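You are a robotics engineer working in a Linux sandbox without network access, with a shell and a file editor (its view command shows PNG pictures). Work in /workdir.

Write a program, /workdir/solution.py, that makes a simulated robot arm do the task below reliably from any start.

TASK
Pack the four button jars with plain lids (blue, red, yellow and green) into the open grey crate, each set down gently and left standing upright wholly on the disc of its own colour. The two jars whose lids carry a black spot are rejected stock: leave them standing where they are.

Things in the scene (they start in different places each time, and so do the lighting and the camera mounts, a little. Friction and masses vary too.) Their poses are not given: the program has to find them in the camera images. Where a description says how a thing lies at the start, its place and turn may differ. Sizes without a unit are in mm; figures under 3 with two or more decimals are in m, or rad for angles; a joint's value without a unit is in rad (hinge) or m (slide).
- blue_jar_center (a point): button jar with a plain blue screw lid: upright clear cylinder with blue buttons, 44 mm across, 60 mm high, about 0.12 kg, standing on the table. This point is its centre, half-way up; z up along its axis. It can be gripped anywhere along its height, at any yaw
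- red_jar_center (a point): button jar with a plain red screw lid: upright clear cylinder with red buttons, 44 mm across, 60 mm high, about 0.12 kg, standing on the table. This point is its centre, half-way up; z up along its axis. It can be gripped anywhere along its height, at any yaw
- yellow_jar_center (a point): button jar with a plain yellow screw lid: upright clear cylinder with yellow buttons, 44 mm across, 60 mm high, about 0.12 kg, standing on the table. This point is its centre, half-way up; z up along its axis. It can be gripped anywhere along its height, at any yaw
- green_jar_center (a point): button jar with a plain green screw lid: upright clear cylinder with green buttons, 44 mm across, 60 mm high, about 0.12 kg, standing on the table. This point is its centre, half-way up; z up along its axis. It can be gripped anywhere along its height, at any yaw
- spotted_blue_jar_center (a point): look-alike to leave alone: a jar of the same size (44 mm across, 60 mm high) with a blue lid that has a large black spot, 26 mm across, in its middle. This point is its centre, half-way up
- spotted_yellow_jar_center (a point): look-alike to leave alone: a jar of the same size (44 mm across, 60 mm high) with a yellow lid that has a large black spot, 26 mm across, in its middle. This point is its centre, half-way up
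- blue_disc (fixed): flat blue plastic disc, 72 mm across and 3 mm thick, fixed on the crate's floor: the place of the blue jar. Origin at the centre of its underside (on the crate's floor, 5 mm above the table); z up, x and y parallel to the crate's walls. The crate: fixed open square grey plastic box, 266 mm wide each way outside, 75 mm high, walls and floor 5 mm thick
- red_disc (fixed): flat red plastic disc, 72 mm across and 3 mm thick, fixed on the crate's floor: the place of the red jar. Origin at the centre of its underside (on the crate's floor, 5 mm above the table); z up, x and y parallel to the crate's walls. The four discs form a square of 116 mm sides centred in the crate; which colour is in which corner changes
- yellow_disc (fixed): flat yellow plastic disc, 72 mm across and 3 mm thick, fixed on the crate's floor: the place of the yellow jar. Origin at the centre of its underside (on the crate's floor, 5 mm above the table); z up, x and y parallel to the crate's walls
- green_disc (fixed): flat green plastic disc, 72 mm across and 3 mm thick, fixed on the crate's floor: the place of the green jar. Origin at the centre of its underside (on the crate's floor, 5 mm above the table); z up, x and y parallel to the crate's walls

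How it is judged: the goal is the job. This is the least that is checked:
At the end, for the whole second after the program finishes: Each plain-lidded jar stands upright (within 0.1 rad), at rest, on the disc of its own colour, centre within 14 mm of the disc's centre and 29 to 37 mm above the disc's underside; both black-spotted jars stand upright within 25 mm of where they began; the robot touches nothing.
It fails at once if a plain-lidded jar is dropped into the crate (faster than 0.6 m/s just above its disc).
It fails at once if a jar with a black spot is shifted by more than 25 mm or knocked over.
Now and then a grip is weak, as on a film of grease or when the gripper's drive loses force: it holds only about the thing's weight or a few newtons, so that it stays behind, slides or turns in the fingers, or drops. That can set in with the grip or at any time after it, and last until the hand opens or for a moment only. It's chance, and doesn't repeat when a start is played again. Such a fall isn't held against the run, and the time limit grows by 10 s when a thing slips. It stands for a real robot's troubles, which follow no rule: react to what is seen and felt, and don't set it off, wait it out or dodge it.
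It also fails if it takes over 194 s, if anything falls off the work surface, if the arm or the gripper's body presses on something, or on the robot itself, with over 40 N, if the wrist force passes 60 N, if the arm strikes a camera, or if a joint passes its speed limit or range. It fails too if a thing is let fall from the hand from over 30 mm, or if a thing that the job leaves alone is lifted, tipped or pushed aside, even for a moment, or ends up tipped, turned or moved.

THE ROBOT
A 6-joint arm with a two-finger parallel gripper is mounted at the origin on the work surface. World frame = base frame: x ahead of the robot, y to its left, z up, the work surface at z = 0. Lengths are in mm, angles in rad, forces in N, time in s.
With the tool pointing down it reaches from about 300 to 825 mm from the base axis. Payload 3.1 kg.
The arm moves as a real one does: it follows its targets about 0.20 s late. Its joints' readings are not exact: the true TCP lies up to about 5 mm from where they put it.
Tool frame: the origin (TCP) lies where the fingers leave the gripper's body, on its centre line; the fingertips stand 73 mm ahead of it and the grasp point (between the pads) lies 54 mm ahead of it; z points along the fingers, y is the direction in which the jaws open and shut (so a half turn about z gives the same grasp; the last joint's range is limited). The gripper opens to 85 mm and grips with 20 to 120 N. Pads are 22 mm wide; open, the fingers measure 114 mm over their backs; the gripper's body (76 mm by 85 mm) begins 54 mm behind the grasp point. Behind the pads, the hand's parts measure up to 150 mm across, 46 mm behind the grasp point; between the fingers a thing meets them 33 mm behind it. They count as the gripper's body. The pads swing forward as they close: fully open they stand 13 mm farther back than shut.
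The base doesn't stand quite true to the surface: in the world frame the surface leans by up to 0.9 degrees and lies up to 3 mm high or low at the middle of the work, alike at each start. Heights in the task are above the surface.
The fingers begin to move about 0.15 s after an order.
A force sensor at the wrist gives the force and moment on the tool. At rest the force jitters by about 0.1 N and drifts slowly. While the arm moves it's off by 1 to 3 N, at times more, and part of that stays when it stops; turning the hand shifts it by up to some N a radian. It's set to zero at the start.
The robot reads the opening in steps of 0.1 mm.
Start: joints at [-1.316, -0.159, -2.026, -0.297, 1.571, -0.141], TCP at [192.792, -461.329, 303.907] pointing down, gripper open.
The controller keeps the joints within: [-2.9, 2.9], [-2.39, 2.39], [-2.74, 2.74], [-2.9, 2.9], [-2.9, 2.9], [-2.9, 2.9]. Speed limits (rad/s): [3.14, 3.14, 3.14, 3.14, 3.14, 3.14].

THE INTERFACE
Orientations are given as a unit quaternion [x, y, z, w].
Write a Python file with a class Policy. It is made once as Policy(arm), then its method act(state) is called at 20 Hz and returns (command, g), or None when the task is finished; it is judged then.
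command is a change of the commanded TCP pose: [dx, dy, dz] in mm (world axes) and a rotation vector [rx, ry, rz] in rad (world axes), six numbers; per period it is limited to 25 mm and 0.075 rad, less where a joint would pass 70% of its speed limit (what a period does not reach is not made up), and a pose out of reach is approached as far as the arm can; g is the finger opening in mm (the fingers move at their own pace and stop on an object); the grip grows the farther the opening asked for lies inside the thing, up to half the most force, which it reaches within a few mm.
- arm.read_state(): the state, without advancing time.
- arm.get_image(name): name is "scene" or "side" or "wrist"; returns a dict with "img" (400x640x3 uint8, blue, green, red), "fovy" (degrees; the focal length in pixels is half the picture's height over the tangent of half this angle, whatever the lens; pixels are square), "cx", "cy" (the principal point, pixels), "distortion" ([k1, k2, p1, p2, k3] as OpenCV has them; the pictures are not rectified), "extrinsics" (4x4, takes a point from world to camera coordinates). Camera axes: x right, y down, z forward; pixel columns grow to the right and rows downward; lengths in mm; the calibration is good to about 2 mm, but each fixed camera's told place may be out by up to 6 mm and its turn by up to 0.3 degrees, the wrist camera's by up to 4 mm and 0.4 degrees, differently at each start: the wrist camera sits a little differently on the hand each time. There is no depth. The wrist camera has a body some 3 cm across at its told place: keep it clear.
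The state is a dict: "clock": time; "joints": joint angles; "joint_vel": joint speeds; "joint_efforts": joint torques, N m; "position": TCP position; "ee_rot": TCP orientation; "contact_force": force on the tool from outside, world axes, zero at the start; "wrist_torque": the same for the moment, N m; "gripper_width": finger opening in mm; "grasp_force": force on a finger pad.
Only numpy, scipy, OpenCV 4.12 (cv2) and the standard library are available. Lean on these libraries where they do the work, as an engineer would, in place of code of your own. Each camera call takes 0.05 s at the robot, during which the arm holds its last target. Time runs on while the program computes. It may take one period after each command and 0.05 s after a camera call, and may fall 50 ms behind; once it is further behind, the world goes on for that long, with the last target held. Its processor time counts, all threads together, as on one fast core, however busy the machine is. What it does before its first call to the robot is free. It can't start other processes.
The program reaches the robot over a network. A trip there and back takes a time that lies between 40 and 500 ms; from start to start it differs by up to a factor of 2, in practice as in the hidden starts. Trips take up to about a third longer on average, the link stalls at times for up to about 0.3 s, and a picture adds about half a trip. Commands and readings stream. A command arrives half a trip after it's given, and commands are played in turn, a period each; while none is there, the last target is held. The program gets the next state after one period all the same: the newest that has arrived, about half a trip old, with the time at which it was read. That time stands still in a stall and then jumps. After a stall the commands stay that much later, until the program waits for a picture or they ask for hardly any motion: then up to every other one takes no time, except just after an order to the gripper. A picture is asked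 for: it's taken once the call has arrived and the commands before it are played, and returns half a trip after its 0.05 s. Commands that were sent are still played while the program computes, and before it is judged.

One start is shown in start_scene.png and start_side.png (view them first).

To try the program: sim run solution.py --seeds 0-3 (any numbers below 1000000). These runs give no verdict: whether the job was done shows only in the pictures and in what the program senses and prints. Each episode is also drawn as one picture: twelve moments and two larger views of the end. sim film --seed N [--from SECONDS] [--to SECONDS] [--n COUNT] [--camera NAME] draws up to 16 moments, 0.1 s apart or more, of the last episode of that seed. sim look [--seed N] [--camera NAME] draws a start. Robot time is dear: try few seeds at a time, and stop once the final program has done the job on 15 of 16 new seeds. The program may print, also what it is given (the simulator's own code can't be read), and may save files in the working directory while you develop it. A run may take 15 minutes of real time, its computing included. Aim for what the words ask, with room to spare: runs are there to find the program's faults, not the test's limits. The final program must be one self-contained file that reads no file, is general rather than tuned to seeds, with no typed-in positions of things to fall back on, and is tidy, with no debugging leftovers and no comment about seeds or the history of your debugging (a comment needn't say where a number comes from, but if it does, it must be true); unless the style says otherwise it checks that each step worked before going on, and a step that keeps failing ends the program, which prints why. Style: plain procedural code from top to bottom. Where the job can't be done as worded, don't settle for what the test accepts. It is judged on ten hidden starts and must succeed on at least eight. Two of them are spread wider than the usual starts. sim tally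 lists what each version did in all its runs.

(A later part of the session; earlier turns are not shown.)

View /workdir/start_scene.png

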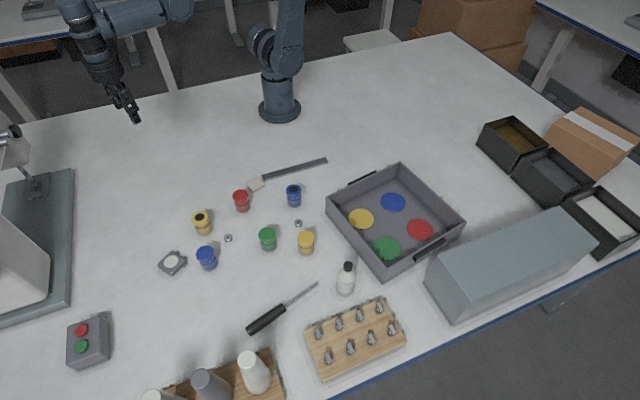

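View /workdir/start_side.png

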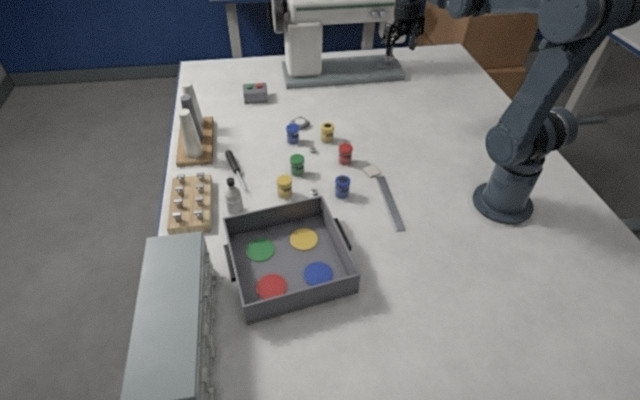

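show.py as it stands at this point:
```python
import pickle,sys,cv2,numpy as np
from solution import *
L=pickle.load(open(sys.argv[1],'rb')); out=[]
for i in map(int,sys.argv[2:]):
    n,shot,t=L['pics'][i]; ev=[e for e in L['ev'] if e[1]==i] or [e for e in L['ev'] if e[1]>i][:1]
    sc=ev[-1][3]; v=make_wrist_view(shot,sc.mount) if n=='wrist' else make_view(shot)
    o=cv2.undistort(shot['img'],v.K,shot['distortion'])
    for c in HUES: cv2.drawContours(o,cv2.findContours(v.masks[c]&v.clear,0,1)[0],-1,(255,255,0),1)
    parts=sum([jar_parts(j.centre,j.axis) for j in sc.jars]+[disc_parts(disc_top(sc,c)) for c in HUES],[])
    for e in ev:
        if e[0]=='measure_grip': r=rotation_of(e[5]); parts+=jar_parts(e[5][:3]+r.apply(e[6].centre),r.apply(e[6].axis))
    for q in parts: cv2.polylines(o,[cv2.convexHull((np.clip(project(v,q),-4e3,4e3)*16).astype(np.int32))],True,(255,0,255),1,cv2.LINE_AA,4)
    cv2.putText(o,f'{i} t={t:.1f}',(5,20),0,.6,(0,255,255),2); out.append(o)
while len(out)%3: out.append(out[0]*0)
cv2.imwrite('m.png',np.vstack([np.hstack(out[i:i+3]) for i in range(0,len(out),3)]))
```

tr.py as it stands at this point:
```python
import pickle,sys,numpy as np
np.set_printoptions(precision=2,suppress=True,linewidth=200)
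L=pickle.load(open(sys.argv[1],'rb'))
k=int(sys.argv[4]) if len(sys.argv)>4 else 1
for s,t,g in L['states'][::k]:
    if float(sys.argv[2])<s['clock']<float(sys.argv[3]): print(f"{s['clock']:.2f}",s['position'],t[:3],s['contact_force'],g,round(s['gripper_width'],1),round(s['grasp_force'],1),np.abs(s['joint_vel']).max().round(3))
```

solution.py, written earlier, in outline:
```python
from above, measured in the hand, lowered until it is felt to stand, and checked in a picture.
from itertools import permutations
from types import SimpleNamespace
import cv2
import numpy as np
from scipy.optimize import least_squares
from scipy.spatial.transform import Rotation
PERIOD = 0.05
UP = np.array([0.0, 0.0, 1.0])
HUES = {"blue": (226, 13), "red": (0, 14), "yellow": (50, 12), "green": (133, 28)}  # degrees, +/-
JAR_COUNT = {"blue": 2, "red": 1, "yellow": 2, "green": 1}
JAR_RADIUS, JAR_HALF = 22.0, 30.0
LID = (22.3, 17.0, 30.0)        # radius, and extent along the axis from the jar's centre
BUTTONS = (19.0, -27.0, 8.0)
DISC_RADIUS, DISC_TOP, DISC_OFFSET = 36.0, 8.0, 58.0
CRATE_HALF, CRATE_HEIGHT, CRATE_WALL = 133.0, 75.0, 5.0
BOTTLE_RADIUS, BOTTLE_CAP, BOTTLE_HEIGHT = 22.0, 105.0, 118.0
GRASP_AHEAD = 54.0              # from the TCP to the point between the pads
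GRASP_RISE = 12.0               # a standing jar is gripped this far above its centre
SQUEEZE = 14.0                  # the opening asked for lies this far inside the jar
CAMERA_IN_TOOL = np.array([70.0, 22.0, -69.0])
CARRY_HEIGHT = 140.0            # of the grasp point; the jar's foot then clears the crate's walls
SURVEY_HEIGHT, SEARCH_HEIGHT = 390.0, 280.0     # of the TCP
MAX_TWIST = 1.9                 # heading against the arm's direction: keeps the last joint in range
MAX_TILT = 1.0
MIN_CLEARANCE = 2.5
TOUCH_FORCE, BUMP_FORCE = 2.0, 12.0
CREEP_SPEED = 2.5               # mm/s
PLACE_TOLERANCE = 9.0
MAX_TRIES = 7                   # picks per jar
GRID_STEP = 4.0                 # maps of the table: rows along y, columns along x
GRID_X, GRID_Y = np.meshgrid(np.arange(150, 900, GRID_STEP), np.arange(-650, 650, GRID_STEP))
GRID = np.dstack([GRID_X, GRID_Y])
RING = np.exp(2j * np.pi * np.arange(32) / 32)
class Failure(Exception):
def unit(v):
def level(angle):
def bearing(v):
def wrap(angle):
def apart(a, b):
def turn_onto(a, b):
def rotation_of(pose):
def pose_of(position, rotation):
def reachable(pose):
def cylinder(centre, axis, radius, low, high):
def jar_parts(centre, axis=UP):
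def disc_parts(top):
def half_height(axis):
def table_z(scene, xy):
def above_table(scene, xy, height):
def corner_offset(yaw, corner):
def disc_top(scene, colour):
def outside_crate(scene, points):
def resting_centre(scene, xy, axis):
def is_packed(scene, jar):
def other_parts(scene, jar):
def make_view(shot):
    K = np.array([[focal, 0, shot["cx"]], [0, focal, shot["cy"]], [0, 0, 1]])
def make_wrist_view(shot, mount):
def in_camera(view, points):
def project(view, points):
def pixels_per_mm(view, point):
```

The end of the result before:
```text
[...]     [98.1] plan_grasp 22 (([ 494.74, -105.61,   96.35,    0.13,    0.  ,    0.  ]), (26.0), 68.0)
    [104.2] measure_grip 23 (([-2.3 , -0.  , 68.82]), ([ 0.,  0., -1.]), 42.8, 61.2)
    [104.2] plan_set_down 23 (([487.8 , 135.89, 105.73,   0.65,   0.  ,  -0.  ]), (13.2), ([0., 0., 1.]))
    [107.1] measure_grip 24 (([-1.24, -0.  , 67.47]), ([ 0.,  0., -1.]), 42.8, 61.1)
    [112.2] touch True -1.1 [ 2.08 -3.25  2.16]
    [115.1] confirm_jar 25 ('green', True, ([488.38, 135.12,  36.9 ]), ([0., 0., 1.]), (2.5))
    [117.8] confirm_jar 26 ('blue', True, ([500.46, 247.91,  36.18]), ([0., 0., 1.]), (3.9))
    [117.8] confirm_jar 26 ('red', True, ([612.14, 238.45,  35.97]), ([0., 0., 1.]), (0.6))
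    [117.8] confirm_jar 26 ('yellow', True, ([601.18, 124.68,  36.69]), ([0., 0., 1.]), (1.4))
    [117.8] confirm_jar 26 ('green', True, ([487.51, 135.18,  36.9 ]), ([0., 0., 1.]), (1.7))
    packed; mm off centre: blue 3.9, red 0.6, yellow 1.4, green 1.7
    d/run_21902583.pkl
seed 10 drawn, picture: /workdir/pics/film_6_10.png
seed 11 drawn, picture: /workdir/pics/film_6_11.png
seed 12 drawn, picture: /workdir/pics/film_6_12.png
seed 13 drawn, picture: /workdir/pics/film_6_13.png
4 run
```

```bash
cd /workdir; ls d; f=$(ls d/run* | grep -v -e 21765847 -e 21882562 -e 21894078 -e 21902583); echo $f; python3 show.py d/run_21882562.pkl 2 3 7 8 11 12 15 16 19 20 22 23; python3 tr.py d/run_21902583.pkl 64.5 70 2; sim film --seed 11 --from 58 --to 135 --n 16 --camera wrist
```

View /workdir/m.png

```text
probe.pkl
run_21765847.pkl
run_21882562.pkl
run_21894078.pkl
run_21902583.pkl

64.62 [ 513.49 -340.85  104.25] [ 513.52 -340.77   97.74] [ 0.02 -1.49 -0.3 ] 68.0 68.0 0.0 0.095
64.76 [ 513.5  -340.85  100.45] [ 513.52 -340.77   97.74] [ 0.12 -1.07 -0.17] 68.0 68.0 0.0 0.054
64.85 [ 513.49 -340.84   99.05] [ 513.52 -340.77   97.74] [ 0.06 -0.97 -0.03] 30.0 68.0 0.0 0.027
64.95 [ 513.54 -340.89   98.45] [ 513.52 -340.77   97.74] [ 0.03 -1.17  0.06] 30.0 68.0 0.0 0.013
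65.04 [ 513.54 -340.89   98.14] [ 513.52 -340.77   97.74] [ 0.15 -1.05  0.08] 30.0 68.0 0.0 0.005
65.15 [ 513.53 -340.88   97.97] [ 513.52 -340.77   97.74] [ 0.07 -1.04  0.13] 30.0 68.0 0.0 0.002
65.19 [ 513.53 -340.88   97.94] [ 513.52 -340.77   97.74] [ 0.14 -1.03  0.16] 30.0 68.0 0.0 0.003
65.29 [ 513.52 -340.88   97.88] [ 513.52 -340.77   97.74] [ 0.04 -1.04  0.15] 30.0 68.0 0.0 0.001
65.38 [ 513.52 -340.87   97.85] [ 513.52 -340.77   97.74] [ 0.03 -1.02  0.12] 30.0 68.0 0.0 0.001
65.53 [ 513.51 -340.86   97.82] [ 513.52 -340.77   97.74] [-0.01 -1.11  0.02] 30.0 55.0 0.0 0.001
65.65 [ 513.85 -341.02   98.39] [ 513.52 -340.77   97.74] [ 1.02 -2.32  0.45] 30.0 42.8 60.8 0.031
65.75 [ 513.8  -340.96   98.24] [ 513.52 -340.77   97.74] [ 0.39 -0.85  2.12] 30.0 42.8 61.2 0.013
65.85 [ 513.72 -341.03   98.25] [ 513.52 -340.77   97.74] [-0.39 -1.81  0.36] 30.0 43.0 46.8 0.031
65.95 [ 513.66 -340.94   98.02] [ 513.52 -340.77   97.74] [ 0.23 -1.01 -0.13] 30.0 43.8 4.4 0.003
66.04 [ 513.67 -340.93   98.02] [ 513.52 -340.77   97.74] [ 0.32 -1.02 -0.16] 30.0 43.8 3.8 0.002
66.12 [ 513.66 -340.93   98.02] [ 513.52 -340.77   98.29] [ 0.08 -1.09 -0.21] 30.0 43.8 3.8 0.001
66.22 [ 513.67 -340.93   98.03] [ 513.52 -340.77  102.6 ] [ 0.23 -1.13 -0.19] 30.0 43.8 3.8 0.001
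66.34 [ 513.66 -340.94   98.02] [ 513.52 -340.77  110.82] [ 0.17 -1.05 -0.22] 30.0 43.8 3.8 0.001
66.43 [ 513.66 -340.93   98.01] [ 513.52 -340.77  122.24] [ 0.17 -0.97 -0.19] 30.0 43.8 3.8 0.001
66.56 [ 513.66 -340.94   98.02] [ 513.52 -340.77  135.84] [ 0.17 -0.98 -0.23] 30.0 43.8 3.8 0.001
66.65 [ 513.67 -340.93   98.03] [ 513.52 -340.77  150.4 ] [ 0.09 -0.96 -0.2 ] 30.0 43.8 3.8 0.001
66.71 [ 513.67 -340.93   98.02] [ 513.52 -340.77  164.64] [ 0.22 -0.99 -0.16] 30.0 43.8 3.8 0.001
66.78 [ 513.37 -340.64   97.54] [ 513.52 -340.77  177.29] [ 0.61 -1.19  0.88] 30.0 43.8 3.9 0.071
66.96 [ 512.27 -339.79  102.12] [ 513.52 -340.77  187.23] [ 0.47 -1.55 -0.52] 30.0 43.8 3.3 0.142
67.06 [ 511.64 -339.23  108.8 ] [ 513.52 -340.77  193.57] [ 0.49 -0.88 -0.45] 30.0 43.8 2.6 0.226
67.16 [ 511.53 -339.12  119.47] [ 513.52 -340.77  195.74] [-0.23 -0.69 -1.5 ] 30.0 43.8 3.6 0.303
67.18 [ 511.76 -339.34  122.96] [ 513.52 -340.77  195.74] [ 0.15 -0.77 -0.94] 30.0 43.7 3.8 0.313
67.28 [ 512.26 -339.84  137.1 ] [ 513.52 -340.77  195.74] [-0.44 -1.38  0.69] 30.0 37.6 0.0 0.361
67.43 [ 512.47 -339.92  157.87] [ 513.52 -340.77  195.74] [-0.32 -0.99 -0.43] 30.0 30.0 0.0 0.355
67.53 [ 512.51 -340.    170.54] [ 513.52 -340.77  195.74] [-0.07 -1.01 -0.19] 30.0 30.0 0.0 0.311
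67.63 [ 512.66 -340.12  181.07] [ 513.52 -340.77  195.74] [ 0.09 -1.37  0.36] 30.0 30.0 0.0 0.239
67.75 [ 513.1  -340.48  189.85] [ 513.52 -340.77  195.74] [ 0.24 -1.13  0.08] 30.0 30.0 0.0 0.128
68.53 [ 513.51 -340.78  195.71] [ 513.52 -340.77  195.74] [ 0.07 -1.03 -0.23] 68.0 30.0 0.0 0.001
68.62 [ 513.52 -340.8   195.74] [ 513.52 -340.77  195.74] [ 0.09 -1.03 -0.19] 68.0 30.0 0.0 0.001
68.70 [ 513.51 -340.81  195.75] [ 513.52 -340.77  195.74] [ 0.01 -1.19 -0.32] 68.0 30.0 0.0 0.001
68.78 [ 513.53 -340.8   195.77] [ 513.52 -340.77  195.74] [-0.09 -0.99 -0.2 ] 68.0 30.0 0.0 0.001
68.92 [ 513.53 -340.81  195.79] [ 513.52 -340.77  195.74] [-0.02 -1.1  -0.19] 68.0 30.0 0.0 0.001
69.00 [ 513.54 -340.8   195.78] [ 513.52 -340.77  195.74] [ 0.08 -0.98 -0.28] 68.0 30.0 0.0 0.001
69.06 [ 513.52 -340.82  195.78] [ 513.52 -340.77  195.74] [ 0.09 -0.98 -0.23] 68.0 32.5 0.0 0.001
69.16 [ 513.53 -340.81  195.79] [ 513.52 -340.77  195.74] [ 0.02 -1.   -0.16] 68.0 46.9 0.0 0.001
69.33 [ 513.53 -340.81  195.79] [ 513.52 -340.77  195.74] [ 0.18 -1.09 -0.26] 68.0 67.9 0.0 0.001
69.42 [ 513.52 -340.82  195.77] [ 513.52 -340.77  195.74] [ 0.15 -0.93 -0.22] 68.0 68.0 0.0 0.001
69.53 [ 513.52 -340.81  195.76] [ 513.52 -340.77  195.74] [-0.04 -1.05 -0.25] 68.0 68.0 0.0 0.001
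69.62 [ 513.53 -340.82  195.79] [ 510.18 -340.25  198.95] [ 0.04 -0.97 -0.17] 68.0 68.0 0.0 0.001
69.71 [ 513.53 -340.81  195.79] [ 500.67 -338.76  208.08] [-0.04 -0.98 -0.2 ] 68.0 68.0 0.0 0.001
69.81 [ 513.53 -340.81  195.77] [ 486.43 -336.54  221.75] [ 0.05 -0.89 -0.21] 68.0 68.0 0.0 0.001
69.93 [ 513.53 -340.82  195.79] [ 469.64 -333.91  237.87] [ 0.06 -0.86 -0.22] 68.0 68.0 0.0 0.001
69.99 [ 513.53 -340.81  195.78] [ 452.84 -331.28  253.99] [ 0.06 -1.   -0.12] 68.0 68.0 0.0 0.001
picture: /workdir/pics/part_0_11.png
```

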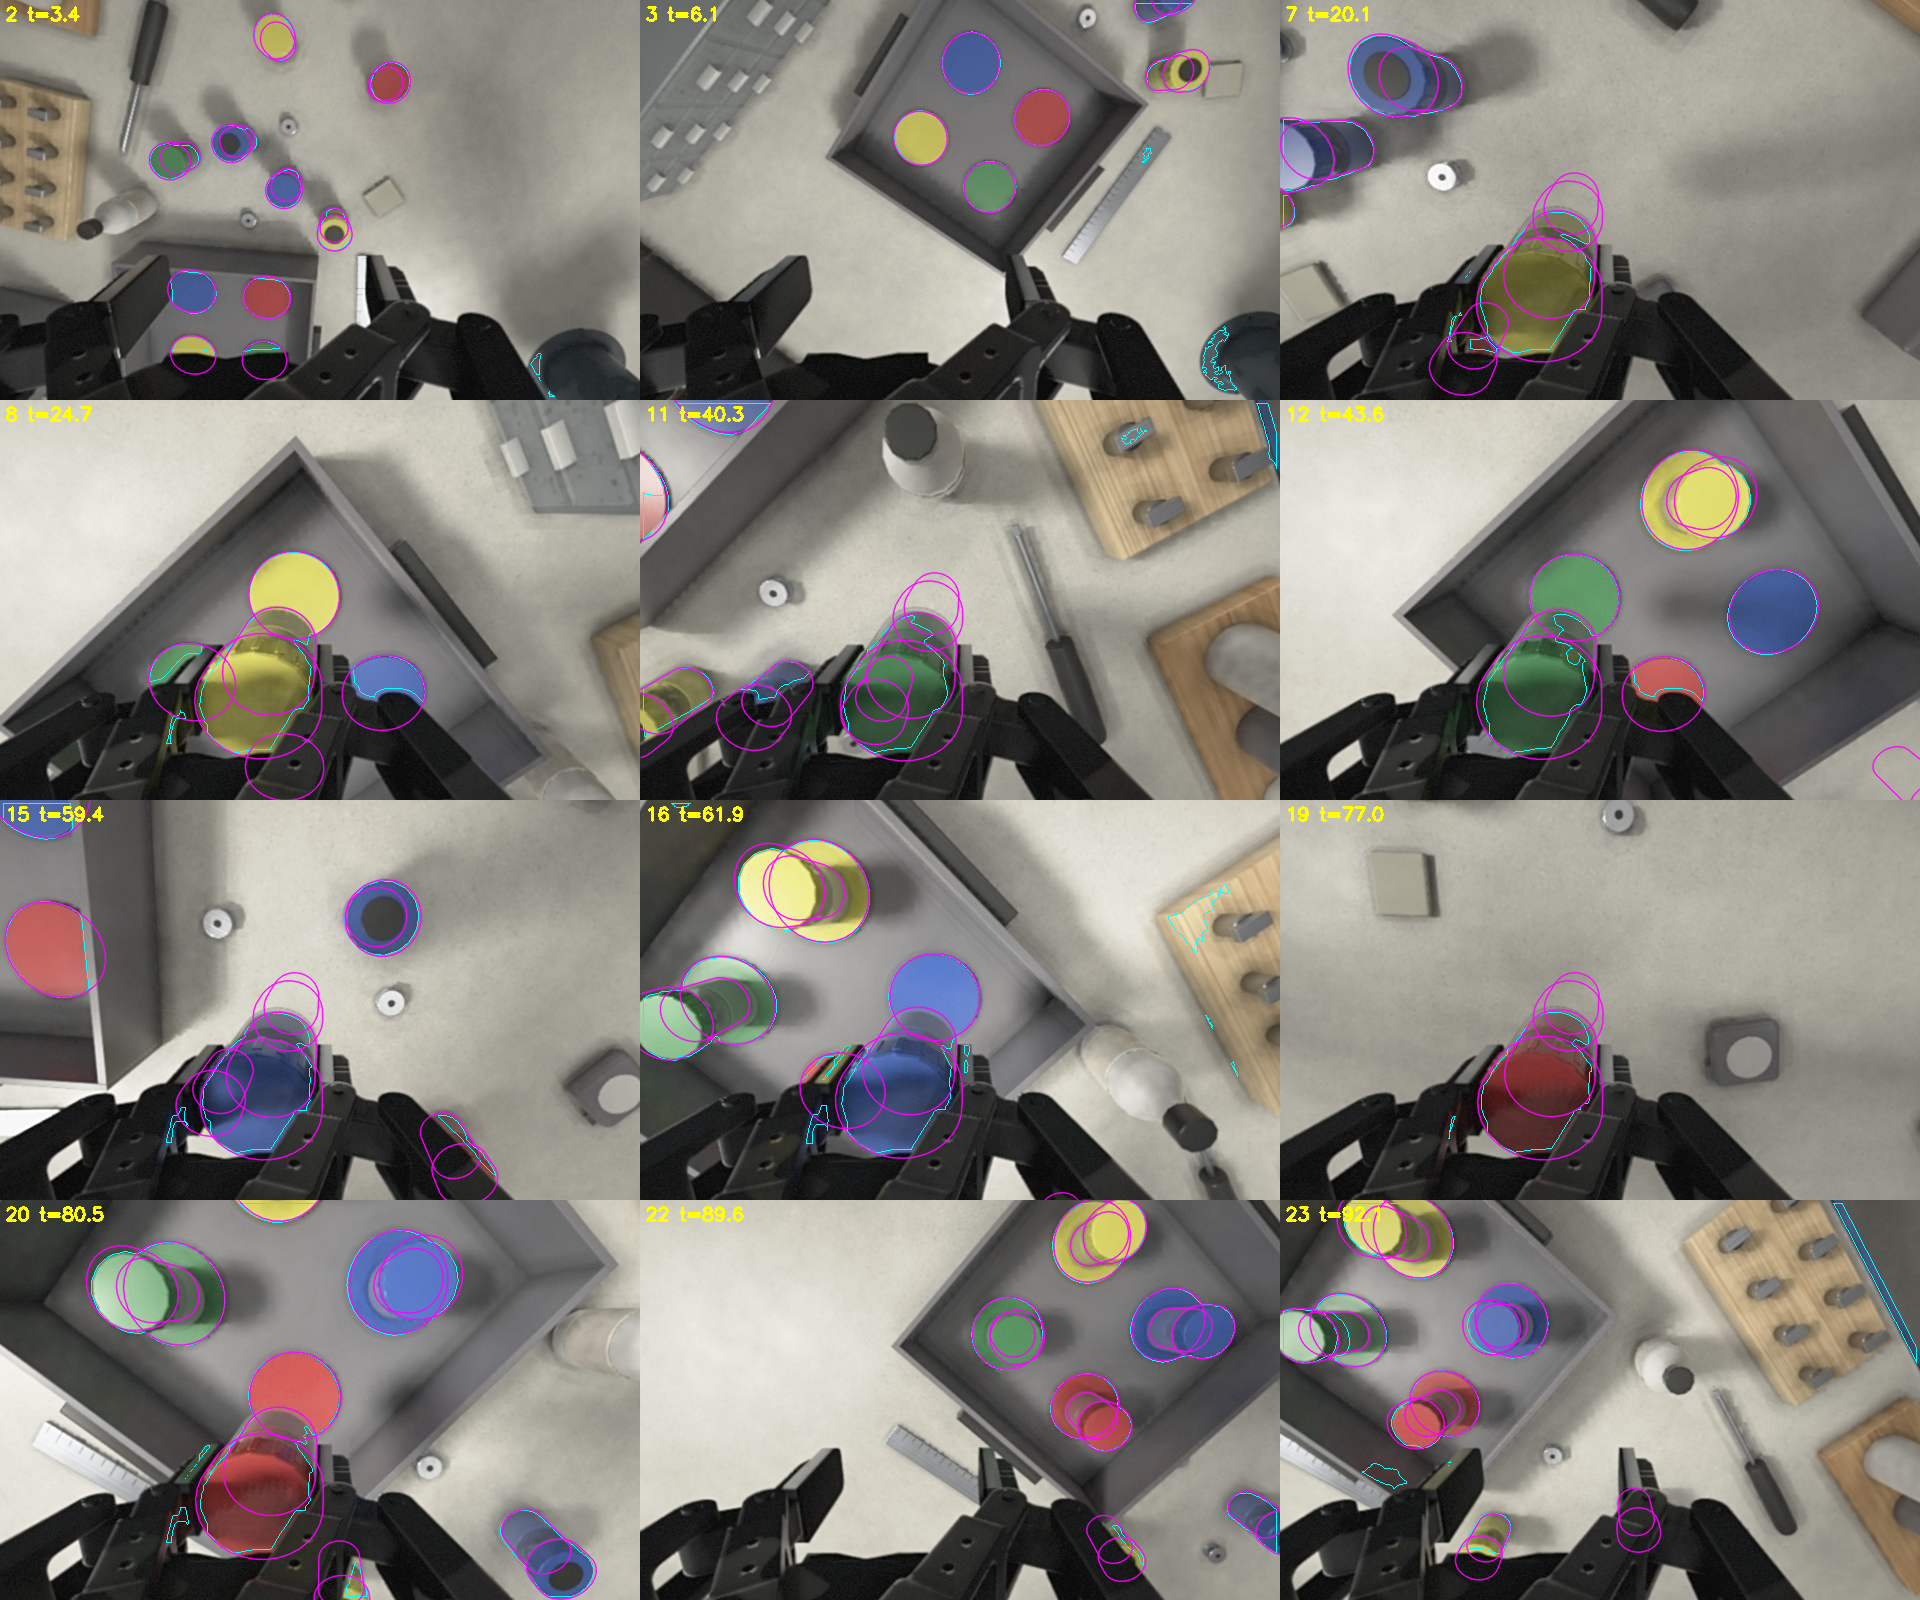

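View /workdir/pics/part_0_11.png

```bash
cd /workdir; python3 - <<'E'
import pickle,cv2,numpy as np,glob
from solution import *
out=[]
for f in sorted(glob.glob('d/run*')):
    L=pickle.load(open(f,'rb'))
    ev=[e for e in L['ev'] if e[0]=='measure_grip']
    for e in [ev[i] for i in (0,2,4,6,7)]:
        im=L['pics'][e[1]][1]['img'][190:380,170:360]
        out.append(cv2.resize(cv2.convertScaleAbs(im,alpha=1.5),None,fx=2,fy=2,interpolation=cv2.INTER_CUBIC))
cv2.imwrite('m2.png',np.vstack([np.hstack(out[i:i+5]) for i in range(0,len(out),5)]))
E
```

View /workdir/m2.png

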